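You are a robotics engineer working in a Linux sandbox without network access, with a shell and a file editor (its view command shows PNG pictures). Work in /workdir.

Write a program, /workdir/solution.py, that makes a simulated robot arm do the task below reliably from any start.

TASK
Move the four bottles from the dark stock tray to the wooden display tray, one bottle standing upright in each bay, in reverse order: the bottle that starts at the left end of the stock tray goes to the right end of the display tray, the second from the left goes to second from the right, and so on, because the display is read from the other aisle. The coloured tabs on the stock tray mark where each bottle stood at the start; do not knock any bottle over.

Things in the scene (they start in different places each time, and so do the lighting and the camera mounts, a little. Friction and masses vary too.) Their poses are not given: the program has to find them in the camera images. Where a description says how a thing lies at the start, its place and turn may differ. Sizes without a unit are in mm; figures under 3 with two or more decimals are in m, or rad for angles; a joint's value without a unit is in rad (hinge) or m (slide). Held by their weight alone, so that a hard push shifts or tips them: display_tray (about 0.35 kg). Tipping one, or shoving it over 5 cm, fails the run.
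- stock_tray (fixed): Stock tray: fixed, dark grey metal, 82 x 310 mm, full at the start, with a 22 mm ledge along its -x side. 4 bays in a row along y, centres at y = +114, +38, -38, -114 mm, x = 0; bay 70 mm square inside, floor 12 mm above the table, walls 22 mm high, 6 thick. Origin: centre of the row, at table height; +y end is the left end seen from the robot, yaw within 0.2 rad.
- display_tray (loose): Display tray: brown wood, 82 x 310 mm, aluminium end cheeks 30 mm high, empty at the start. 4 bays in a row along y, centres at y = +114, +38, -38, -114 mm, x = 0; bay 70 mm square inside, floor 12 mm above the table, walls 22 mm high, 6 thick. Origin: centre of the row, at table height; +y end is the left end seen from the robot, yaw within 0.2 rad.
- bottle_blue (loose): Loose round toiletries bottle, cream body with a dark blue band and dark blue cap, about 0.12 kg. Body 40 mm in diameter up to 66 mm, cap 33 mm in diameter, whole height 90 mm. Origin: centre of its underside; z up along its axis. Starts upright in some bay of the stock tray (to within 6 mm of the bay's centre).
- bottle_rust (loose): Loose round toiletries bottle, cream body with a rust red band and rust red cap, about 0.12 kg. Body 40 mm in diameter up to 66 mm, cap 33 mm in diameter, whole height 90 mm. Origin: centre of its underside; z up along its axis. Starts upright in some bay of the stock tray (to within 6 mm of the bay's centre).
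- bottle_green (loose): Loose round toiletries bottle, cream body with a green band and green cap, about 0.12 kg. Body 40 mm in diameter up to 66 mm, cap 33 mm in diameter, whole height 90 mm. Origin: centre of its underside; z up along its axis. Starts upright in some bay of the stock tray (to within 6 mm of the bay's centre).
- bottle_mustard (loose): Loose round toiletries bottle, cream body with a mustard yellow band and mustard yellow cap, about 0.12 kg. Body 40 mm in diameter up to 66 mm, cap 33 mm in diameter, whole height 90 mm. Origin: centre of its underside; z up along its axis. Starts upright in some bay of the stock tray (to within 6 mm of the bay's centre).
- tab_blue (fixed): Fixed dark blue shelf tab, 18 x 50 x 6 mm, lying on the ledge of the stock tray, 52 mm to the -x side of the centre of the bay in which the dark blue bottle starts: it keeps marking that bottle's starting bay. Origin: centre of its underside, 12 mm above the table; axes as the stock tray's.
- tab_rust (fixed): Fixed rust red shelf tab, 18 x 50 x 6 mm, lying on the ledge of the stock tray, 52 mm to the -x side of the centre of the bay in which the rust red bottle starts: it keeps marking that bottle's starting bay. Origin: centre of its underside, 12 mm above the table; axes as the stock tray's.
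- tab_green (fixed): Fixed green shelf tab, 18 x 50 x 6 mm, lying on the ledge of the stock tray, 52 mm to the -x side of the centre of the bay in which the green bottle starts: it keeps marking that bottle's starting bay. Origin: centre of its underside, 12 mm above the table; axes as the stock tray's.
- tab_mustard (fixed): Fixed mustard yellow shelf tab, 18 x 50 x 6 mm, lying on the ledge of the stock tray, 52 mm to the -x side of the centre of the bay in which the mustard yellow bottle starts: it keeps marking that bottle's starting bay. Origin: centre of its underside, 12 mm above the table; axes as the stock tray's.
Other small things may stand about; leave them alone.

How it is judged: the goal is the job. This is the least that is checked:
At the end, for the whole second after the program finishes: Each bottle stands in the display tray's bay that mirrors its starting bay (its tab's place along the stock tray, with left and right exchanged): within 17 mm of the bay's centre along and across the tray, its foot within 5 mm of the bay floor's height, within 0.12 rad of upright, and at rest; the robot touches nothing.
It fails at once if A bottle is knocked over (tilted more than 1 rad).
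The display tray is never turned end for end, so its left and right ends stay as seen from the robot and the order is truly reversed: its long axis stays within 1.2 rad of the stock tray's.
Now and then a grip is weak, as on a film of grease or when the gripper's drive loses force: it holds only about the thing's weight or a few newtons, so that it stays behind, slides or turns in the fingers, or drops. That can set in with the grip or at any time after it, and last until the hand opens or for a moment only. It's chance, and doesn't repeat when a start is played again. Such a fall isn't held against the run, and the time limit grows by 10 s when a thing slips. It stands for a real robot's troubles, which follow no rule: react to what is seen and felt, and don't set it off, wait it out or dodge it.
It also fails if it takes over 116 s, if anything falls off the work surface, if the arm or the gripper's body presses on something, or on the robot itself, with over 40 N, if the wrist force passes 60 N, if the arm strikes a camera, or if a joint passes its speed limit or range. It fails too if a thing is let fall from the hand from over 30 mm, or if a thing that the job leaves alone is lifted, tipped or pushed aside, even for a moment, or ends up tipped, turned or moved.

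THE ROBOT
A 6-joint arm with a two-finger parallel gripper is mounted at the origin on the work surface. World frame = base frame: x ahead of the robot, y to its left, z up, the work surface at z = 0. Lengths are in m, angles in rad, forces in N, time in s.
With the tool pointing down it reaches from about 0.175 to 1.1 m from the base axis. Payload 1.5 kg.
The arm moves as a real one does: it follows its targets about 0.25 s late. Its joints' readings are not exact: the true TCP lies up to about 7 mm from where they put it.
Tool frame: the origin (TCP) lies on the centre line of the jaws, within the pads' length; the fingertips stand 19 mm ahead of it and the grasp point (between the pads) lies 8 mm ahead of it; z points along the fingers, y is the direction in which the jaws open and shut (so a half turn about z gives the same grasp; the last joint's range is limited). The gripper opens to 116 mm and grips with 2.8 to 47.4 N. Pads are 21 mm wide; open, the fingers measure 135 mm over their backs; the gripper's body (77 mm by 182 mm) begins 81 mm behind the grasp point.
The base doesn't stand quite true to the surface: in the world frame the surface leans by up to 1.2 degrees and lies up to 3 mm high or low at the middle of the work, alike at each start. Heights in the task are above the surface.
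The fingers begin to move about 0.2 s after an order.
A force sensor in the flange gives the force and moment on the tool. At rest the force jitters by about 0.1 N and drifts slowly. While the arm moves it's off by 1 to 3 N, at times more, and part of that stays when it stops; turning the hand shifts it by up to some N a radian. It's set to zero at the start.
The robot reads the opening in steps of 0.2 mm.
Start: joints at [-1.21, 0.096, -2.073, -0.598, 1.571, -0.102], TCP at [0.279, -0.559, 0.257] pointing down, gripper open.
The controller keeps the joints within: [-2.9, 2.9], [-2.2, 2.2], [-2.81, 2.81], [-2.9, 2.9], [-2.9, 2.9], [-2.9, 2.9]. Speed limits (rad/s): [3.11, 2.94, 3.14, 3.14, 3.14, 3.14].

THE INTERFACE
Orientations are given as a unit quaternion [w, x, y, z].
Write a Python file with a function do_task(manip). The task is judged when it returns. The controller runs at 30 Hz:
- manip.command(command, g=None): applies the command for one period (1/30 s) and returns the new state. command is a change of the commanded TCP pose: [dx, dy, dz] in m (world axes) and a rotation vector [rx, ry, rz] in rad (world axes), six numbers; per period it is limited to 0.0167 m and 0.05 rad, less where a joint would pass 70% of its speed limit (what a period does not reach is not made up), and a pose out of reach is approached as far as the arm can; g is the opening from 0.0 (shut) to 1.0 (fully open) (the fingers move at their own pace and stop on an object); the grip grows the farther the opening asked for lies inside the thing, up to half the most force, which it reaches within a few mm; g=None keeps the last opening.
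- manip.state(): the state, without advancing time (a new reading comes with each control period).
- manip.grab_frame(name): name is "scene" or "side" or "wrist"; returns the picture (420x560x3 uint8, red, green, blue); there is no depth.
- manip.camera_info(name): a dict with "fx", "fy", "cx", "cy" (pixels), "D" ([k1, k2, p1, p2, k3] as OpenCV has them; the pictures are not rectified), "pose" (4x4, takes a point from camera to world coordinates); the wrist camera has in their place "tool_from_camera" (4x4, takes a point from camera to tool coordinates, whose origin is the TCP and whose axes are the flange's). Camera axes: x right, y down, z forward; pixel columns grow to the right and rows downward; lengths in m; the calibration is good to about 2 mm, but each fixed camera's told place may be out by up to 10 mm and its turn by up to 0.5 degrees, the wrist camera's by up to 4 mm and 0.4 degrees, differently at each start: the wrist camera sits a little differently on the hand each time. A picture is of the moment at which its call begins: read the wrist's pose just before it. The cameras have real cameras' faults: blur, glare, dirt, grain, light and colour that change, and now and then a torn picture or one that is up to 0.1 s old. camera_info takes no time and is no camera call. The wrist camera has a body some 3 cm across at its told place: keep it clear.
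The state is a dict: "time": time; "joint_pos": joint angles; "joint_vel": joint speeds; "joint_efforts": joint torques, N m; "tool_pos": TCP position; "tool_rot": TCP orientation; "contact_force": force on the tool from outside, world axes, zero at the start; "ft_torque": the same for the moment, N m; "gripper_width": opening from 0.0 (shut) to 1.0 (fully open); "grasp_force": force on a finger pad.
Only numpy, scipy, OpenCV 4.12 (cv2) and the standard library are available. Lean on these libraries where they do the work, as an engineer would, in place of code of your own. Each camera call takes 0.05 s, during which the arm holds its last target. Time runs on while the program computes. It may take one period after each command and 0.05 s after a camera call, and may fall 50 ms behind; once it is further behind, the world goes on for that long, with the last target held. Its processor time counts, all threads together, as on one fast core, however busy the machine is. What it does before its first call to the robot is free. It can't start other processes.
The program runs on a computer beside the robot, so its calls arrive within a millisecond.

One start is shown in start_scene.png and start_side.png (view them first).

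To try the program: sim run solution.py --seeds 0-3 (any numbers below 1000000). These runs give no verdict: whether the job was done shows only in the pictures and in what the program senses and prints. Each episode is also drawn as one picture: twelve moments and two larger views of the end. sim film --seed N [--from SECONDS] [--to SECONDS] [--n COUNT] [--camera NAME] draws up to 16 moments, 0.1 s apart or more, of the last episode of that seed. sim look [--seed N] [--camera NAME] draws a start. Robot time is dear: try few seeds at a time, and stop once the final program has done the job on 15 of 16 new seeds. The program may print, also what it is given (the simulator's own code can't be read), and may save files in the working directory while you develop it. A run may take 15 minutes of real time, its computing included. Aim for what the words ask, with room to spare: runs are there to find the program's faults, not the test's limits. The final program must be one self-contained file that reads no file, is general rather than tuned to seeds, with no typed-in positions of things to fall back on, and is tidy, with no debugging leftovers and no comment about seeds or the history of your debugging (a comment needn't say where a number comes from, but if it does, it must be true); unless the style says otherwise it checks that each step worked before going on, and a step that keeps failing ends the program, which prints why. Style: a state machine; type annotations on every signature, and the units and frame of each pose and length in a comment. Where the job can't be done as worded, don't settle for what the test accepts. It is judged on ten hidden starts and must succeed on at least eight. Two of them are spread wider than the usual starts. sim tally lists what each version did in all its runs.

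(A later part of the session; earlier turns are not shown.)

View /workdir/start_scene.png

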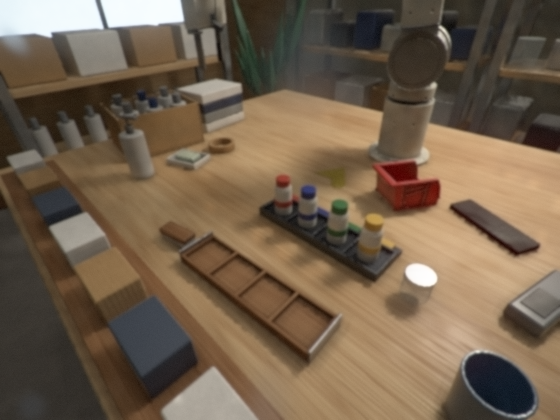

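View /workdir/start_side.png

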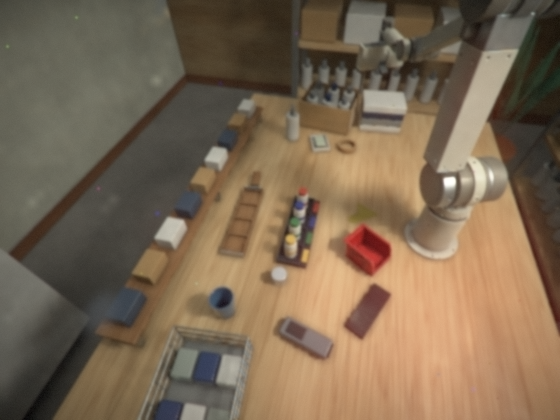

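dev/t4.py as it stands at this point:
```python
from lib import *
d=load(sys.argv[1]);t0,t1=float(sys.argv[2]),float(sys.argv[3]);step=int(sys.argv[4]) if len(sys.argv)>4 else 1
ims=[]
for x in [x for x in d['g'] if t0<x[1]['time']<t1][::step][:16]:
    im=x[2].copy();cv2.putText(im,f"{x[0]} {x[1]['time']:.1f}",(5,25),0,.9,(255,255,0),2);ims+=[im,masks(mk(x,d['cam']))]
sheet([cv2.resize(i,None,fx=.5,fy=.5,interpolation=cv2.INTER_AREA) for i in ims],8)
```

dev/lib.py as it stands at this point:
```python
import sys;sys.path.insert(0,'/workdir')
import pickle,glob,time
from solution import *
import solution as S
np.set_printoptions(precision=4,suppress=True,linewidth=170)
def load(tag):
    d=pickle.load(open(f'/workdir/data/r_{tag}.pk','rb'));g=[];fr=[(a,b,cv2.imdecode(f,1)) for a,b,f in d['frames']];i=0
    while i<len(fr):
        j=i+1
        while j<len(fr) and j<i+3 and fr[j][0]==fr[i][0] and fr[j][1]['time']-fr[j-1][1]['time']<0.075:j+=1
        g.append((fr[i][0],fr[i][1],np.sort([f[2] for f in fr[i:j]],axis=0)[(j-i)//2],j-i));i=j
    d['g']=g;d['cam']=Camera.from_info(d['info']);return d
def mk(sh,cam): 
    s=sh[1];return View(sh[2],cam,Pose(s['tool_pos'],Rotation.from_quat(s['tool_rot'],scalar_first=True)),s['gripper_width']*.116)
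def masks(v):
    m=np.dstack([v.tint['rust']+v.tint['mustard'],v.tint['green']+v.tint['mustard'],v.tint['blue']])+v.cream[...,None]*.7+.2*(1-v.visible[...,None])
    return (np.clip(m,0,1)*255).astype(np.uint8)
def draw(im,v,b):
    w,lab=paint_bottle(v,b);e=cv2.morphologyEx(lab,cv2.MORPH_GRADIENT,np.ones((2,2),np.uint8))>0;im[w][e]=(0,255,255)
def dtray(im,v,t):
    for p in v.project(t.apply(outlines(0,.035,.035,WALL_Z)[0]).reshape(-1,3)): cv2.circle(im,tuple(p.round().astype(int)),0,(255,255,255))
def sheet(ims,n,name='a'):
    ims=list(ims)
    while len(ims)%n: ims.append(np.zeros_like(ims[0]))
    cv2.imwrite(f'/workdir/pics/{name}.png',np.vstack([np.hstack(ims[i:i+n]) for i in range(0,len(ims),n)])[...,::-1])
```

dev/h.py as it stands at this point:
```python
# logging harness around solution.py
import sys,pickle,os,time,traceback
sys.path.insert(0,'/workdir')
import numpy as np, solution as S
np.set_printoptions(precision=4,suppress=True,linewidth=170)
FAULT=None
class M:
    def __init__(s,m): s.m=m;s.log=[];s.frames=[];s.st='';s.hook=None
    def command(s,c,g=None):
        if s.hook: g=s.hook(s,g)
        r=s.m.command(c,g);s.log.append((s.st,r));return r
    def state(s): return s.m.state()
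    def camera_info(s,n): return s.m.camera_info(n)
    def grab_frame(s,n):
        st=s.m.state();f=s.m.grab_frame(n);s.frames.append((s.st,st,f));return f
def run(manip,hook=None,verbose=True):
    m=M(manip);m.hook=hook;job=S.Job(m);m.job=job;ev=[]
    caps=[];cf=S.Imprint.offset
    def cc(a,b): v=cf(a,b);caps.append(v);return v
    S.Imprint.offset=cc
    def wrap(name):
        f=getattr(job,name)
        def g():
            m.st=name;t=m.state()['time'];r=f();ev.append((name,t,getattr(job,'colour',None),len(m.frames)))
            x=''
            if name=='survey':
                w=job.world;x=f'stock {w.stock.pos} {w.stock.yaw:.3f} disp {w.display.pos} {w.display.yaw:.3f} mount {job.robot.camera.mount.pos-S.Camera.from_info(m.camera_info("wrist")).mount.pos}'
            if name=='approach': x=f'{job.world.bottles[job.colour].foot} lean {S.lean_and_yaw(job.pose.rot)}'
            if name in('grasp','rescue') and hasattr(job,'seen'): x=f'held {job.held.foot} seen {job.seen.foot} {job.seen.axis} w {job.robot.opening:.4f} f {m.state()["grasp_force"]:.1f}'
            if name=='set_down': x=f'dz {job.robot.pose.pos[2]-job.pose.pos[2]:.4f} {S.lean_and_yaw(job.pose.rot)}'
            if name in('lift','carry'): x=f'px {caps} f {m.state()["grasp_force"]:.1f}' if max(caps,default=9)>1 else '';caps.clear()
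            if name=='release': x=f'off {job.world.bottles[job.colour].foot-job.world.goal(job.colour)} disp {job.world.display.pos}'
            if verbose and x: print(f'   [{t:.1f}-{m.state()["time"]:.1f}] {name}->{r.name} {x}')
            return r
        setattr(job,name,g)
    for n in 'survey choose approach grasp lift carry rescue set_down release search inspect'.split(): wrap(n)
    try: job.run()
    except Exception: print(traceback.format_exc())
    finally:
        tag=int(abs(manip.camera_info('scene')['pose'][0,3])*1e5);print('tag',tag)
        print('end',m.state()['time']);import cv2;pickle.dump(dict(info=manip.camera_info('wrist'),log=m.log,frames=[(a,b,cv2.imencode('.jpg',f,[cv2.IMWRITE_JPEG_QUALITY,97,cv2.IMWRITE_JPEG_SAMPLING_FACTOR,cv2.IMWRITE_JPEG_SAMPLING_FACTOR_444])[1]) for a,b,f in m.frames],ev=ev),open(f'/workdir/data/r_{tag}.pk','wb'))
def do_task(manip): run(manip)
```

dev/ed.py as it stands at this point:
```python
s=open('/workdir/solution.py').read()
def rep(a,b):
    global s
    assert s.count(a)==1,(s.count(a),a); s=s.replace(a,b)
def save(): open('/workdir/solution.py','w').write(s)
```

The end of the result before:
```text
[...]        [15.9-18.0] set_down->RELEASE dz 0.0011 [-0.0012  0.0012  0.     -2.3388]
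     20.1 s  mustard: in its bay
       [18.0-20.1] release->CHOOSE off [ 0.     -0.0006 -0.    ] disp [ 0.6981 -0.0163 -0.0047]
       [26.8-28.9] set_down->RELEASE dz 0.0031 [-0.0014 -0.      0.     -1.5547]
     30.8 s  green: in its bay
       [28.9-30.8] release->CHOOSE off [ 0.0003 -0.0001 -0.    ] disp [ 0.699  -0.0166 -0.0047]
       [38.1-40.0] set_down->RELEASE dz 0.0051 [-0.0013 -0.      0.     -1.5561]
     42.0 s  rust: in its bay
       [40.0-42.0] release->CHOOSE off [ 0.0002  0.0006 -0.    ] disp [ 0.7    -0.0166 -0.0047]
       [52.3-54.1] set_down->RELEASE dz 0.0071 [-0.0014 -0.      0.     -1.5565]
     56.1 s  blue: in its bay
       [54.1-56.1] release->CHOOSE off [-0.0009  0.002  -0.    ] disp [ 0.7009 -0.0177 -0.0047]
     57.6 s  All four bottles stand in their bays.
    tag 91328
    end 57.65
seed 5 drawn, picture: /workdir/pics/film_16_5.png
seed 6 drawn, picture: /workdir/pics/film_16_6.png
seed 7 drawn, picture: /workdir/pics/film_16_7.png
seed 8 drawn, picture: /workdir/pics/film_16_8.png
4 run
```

```bash
cd /workdir; ls data; sim film --seed 5 --from 35 --to 43.9 --n 16 --camera wrist;  python3 dev/t4.py 88003 69 81 1
```

View /workdir/pics/film_16_5.png

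View /workdir/pics/a.png

```text
ex2_1168_88220.pk
ex2_1171_89553.pk
ex2_1172_89604.pk
r_87085.pk
r_88003.pk
r_88220.pk
r_89316.pk
r_89553.pk
r_89604.pk
r_91328.pk
picture: /workdir/pics/part_2_5.png
```

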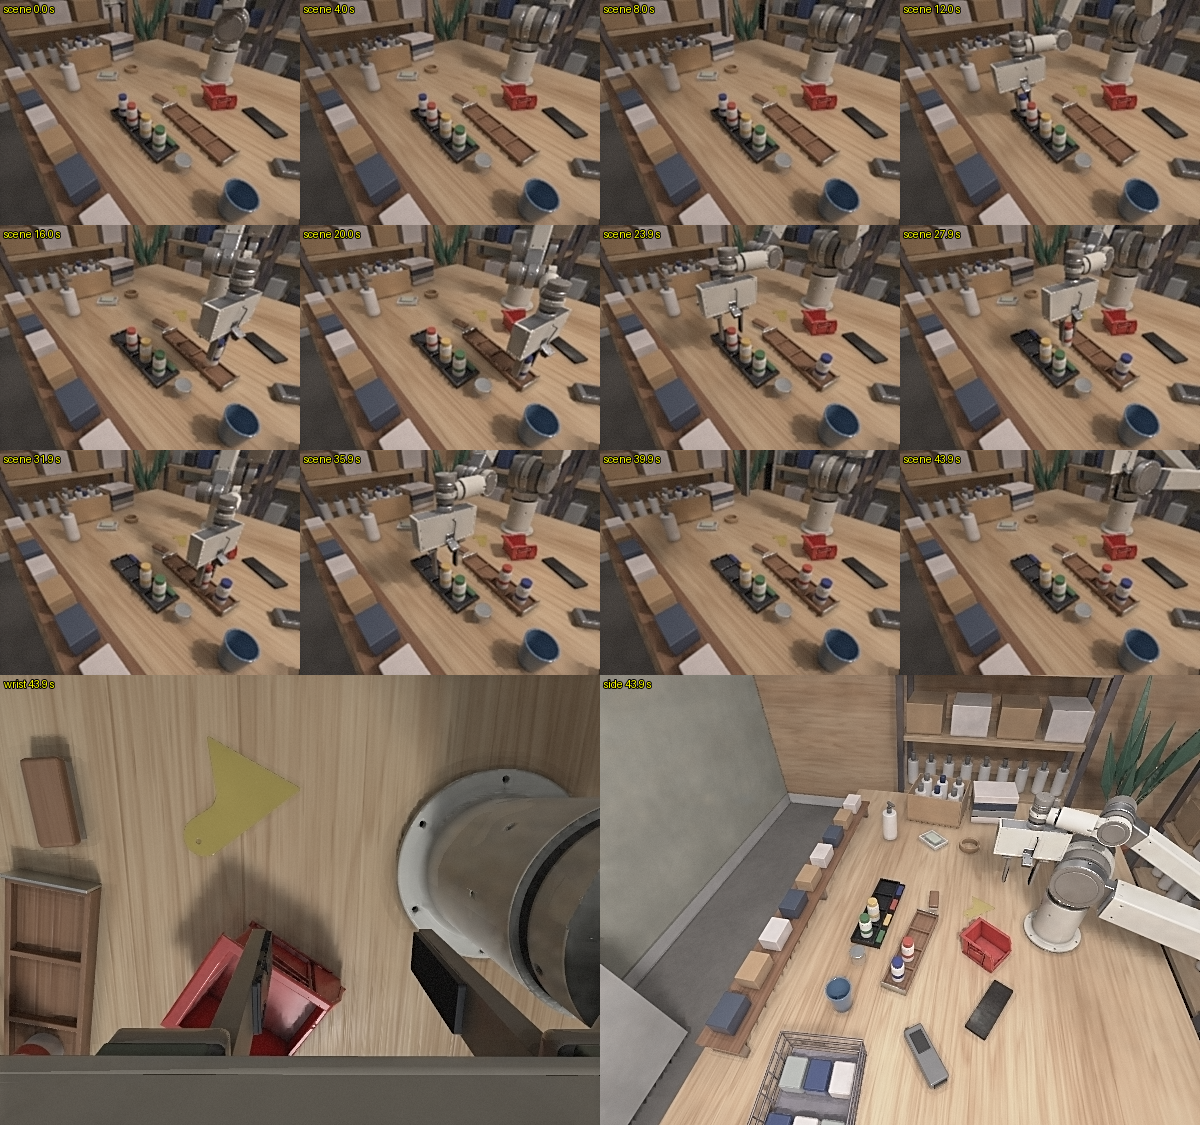

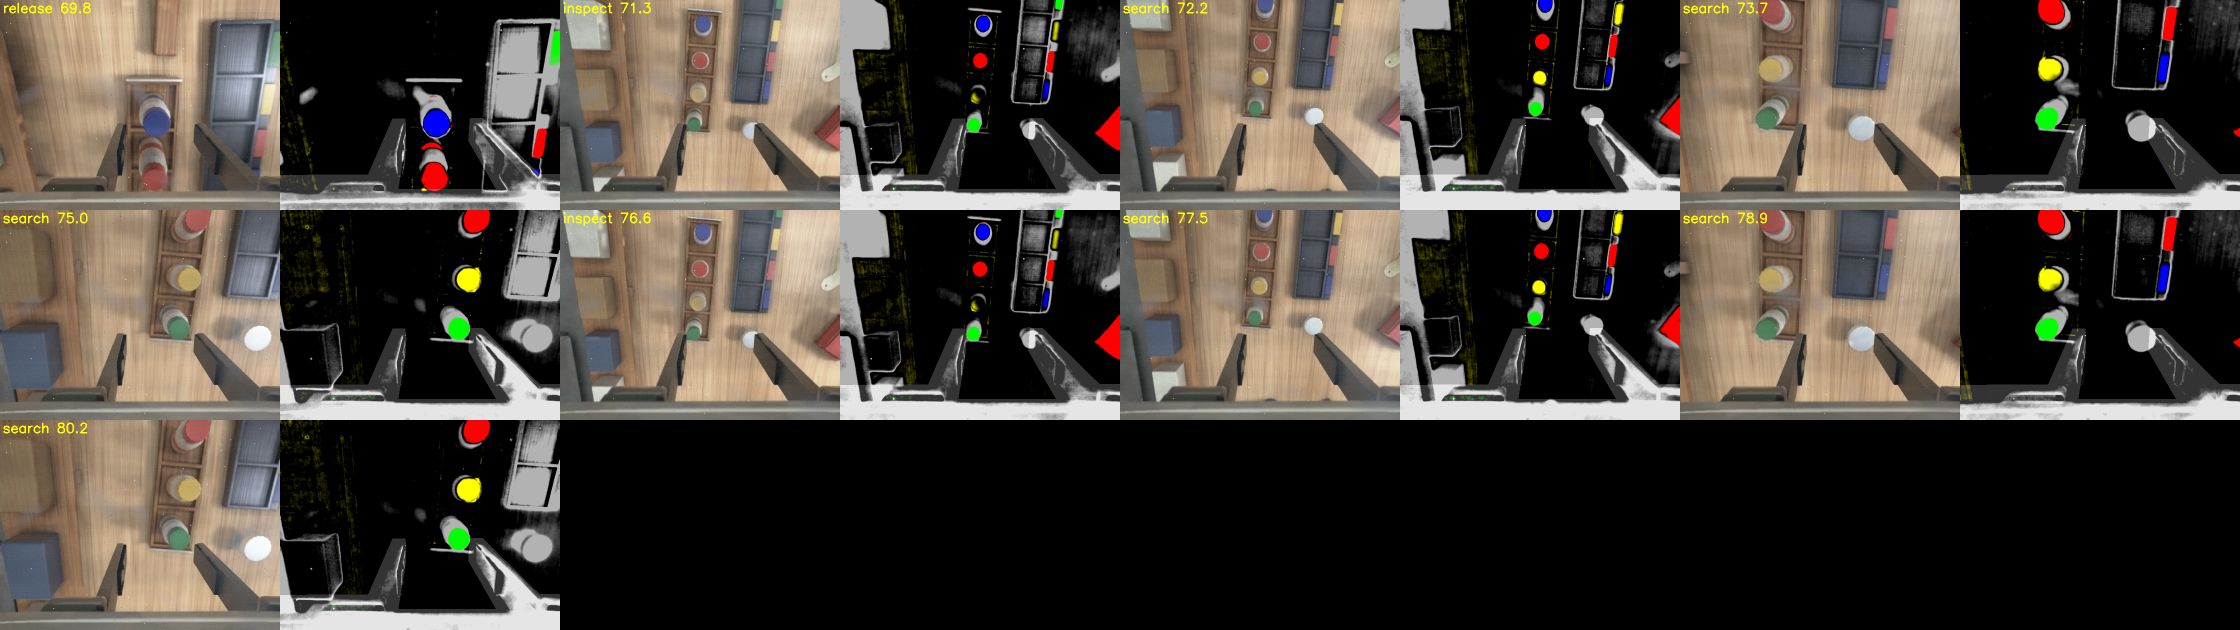

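```bash
cd /workdir; python3 - <<'E'
h=open('/workdir/dev/h.py').read()
a=h.index("    try: job.run()");b=h.index("def do_task")
h=h[:a]+'''    try: job.run()
    except Exception: print(traceback.format_exc())
    finally: print('end',m.state()['time'],'tag',save())
'''+h[b:]
h=h.replace("    def wrap(name):",'''    def save():
        tag=int(abs(manip.camera_info('scene')['pose'][0,3])*1e5)
        m.frames[:]=[(a,b,f if f.ndim<3 else cv2.imencode('.jpg',f,[cv2.IMWRITE_JPEG_QUALITY,97,cv2.IMWRITE_JPEG_SAMPLING_FACTOR,cv2.IMWRITE_JPEG_SAMPLING_FACTOR_444])[1]) for a,b,f in m.frames]
        pickle.dump(dict(info=manip.camera_info('wrist'),log=m.log,frames=m.frames,ev=ev),open(f'/workdir/data/r_{tag}.pk','wb'));return tag
    def wrap(name):''').replace("import numpy as np,","import cv2, numpy as np,").replace("            return r\n        setattr","            if r.name=='SEARCH' or name=='search': print('   saved',save())\n            return r\n        setattr")
h=h.replace("ev.append((name,t,getattr(job,'colour',None),len(m.frames)))","ev.append((name,t,getattr(job,'colour',None),len(m.frames),{c:(b.foot,b.axis) for c,b in job.world.bottles.items()}))")
open('/workdir/dev/h.py','w').write(h)
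E
cat > dev/ex3.py <<'E'
import sys;sys.path.insert(0,'/workdir/dev')
import h,solution as S
def stop(self): raise S.StepFailed('x')
def do_task(m):
    S.Job.search=stop
    def choose(self): 
        if hasattr(self,'colour'): raise S.StepFailed('x')
        self.colour='mustard';return S.State.APPROACH
    S.Job.choose=choose;S.Job.lift=stop
    h.run(m)
E
sim run dev/ex3.py --seeds 5
cat > dev/t7.py <<'E'
from lib import *
import os
rows={c:[] for c in COLOURS};ims=[]
for f in sorted(glob.glob('data/r_*.pk')):
    tag=f[7:-3]
    if tag=='88220':continue
    d=load(tag);cam=calibrate_mount([mk(x,d['cam']) for x in d['g'][:4]]);ev=sorted(d['ev'],key=lambda e:e[1])
    for x in d['g']:
        t=x[1]['time'];col=[e[2] for e in ev if e[1]<=t][-1]
        if x[0]=='grasp':
            v=mk(x,cam);b=Bottle(np.array([0,0,.052]),-UP).carried_by(v.tool)
            if b.tilt>.1: continue
            w,lab=paint_bottle(v,b);er=lambda m:cv2.erode(m.astype(np.uint8),np.ones((7,7)))*v.visible[w]>0
            F=np.dstack([v.redness[w],v.yellowness[w],v.lightness[w]]);c=F[er(lab==CAP)];bd=F[er(lab==BODY)]
            rows[col].append((tag,np.percentile(c[:,:2],[15,50,85],axis=0).T.ravel().round(2),np.median(bd,0).round(2),round(BottleFinder(col,[v],np.zeros((3,3))).match(b),2)))
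            if col=='mustard': ims+=[x[2],masks(v)]
for c in rows:
    print(c)
    for r in rows[c]:print('  ',*r)
sheet([cv2.resize(i,None,fx=.5,fy=.5,interpolation=cv2.INTER_AREA) for i in ims],8)
E
python3 dev/t7.py
```

View /workdir/pics/a.png

```text
seed 5: ran (13.65 s, 0.85 s of it while the program computed)
  peaks (forces smoothed over 0.04 s; joint_speed as a share of its limit): {'wrist_N': 1.45, 'joint_speed': 0.37}
  printed:
      7.7 s  stock, left to right: green, mustard, rust, blue
       [0.0-7.7] survey->CHOOSE stock [ 0.607   0.0255 -0.0049] -0.096 disp [ 0.4534  0.17   -0.0035] -0.197 mount [-0.0023 -0.002   0.    ]
       [7.7-9.2] approach->GRASP [0.6097 0.066  0.0071] lean [ 0.      0.      0.     -1.7173]
     11.6 s  mustard: the fingers did not close on it
       saved 88572
     12.3 s  Stopped in SEARCH: x.
    end 12.3 tag 88572
seed 5 drawn, picture: /workdir/pics/film_17_5.png
1 run
blue
   87085 [-0.36 -0.33 -0.28 -0.85 -0.79 -0.68] [-0.13 -0.19 -0.14] 0.9
   88003 [-0.27 -0.23 -0.19 -0.67 -0.6  -0.5 ] [-0.1  -0.15 -0.13] 0.67
   89316 [-0.33 -0.26 -0.14 -0.9  -0.8  -0.59] [-0.06 -0.13 -0.22] 0.84
   89316 [-0.33 -0.26 -0.13 -0.9  -0.8  -0.59] [-0.06 -0.13 -0.22] 0.84
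   89604 [-0.31 -0.3  -0.25 -0.82 -0.79 -0.71] [-0.12 -0.17 -0.46] 0.9
   89604 [-0.31 -0.3  -0.25 -0.82 -0.79 -0.71] [-0.12 -0.17 -0.46] 0.9
   91328 [-0.32 -0.3  -0.24 -0.77 -0.73 -0.65] [-0.15 -0.17  0.06] 0.86
rust
   87085 [ 0.43  0.49  0.52 -0.18 -0.17 -0.16] [-0.13 -0.18 -0.31] 0.96
   88003 [ 0.29  0.45  0.54 -0.2  -0.16 -0.12] [-0.1  -0.14 -0.15] 0.96
   89316 [ 0.49  0.75  0.84 -0.12 -0.03  0.01] [-0.05 -0.13 -0.24] 0.99
   89316 [ 0.49  0.75  0.84 -0.12 -0.03  0.01] [-0.05 -0.13 -0.24] 0.99
   89553 [ 0.21  0.28  0.42 -0.22 -0.21 -0.16] [-0.08 -0.12 -0.24] 0.95
   89553 [ 0.21  0.28  0.42 -0.22 -0.21 -0.16] [-0.08 -0.12 -0.24] 0.94
   89604 [ 0.52  0.56  0.61 -0.17 -0.15 -0.11] [-0.11 -0.16 -0.45] 0.99
   89604 [ 0.52  0.56  0.61 -0.17 -0.15 -0.11] [-0.11 -0.16 -0.45] 0.99
   91328 [ 0.49  0.55  0.6  -0.16 -0.14 -0.11] [-0.15 -0.19  0.08] 0.99
green
   87085 [-0.69 -0.63 -0.52  0.03  0.08  0.11] [-0.11 -0.14 -0.27] 0.97
   87085 [-0.69 -0.63 -0.49  0.02  0.07  0.11] [-0.11 -0.14 -0.26] 0.96
   88003 [-0.57 -0.48 -0.33 -0.05  0.04  0.11] [-0.1  -0.12 -0.31] 0.8
   88003 [-0.57 -0.49 -0.33 -0.04  0.04  0.11] [-0.1  -0.12 -0.3 ] 0.8
   89316 [-0.75 -0.6  -0.42  0.07  0.21  0.27] [-0.08 -0.15 -0.12] 0.92
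   89316 [-0.75 -0.6  -0.42  0.06  0.21  0.27] [-0.07 -0.15 -0.12] 0.92
   89604 [-0.62 -0.6  -0.5   0.06  0.08  0.13] [-0.11 -0.15 -0.36] 0.93
   89604 [-0.62 -0.6  -0.5   0.05  0.08  0.13] [-0.11 -0.15 -0.37] 0.93
   91328 [-0.67 -0.63 -0.56  0.07  0.11  0.14] [-0.17 -0.19  0.09] 0.94
mustard
   87085 [-0.02 -0.01  0.01  0.27  0.32  0.34] [-0.13 -0.19 -0.26] 0.92
   88003 [-0.01  0.01  0.06  0.16  0.27  0.34] [-0.1  -0.13 -0.21] 0.76
   88003 [-0.01  0.01  0.06  0.16  0.27  0.33] [-0.1  -0.13 -0.21] 0.77
   88572 [-0.04 -0.01  0.06  0.01  0.16  0.32] [-0.1  -0.18 -0.41] 0.51
   89316 [0.05 0.06 0.08 0.32 0.43 0.49] [-0.09 -0.17 -0.05] 0.95
   89316 [0.05 0.06 0.08 0.31 0.42 0.49] [-0.09 -0.17 -0.06] 0.94
   89604 [-0.01 -0.    0.06  0.31  0.33  0.38] [-0.11 -0.17 -0.44] 0.93
   89604 [-0.01 -0.    0.06  0.31  0.33  0.38] [-0.11 -0.16 -0.43] 0.93
   91328 [-0.01 -0.01  0.03  0.33  0.38  0.42] [-0.14 -0.16  0.08] 0.95
```

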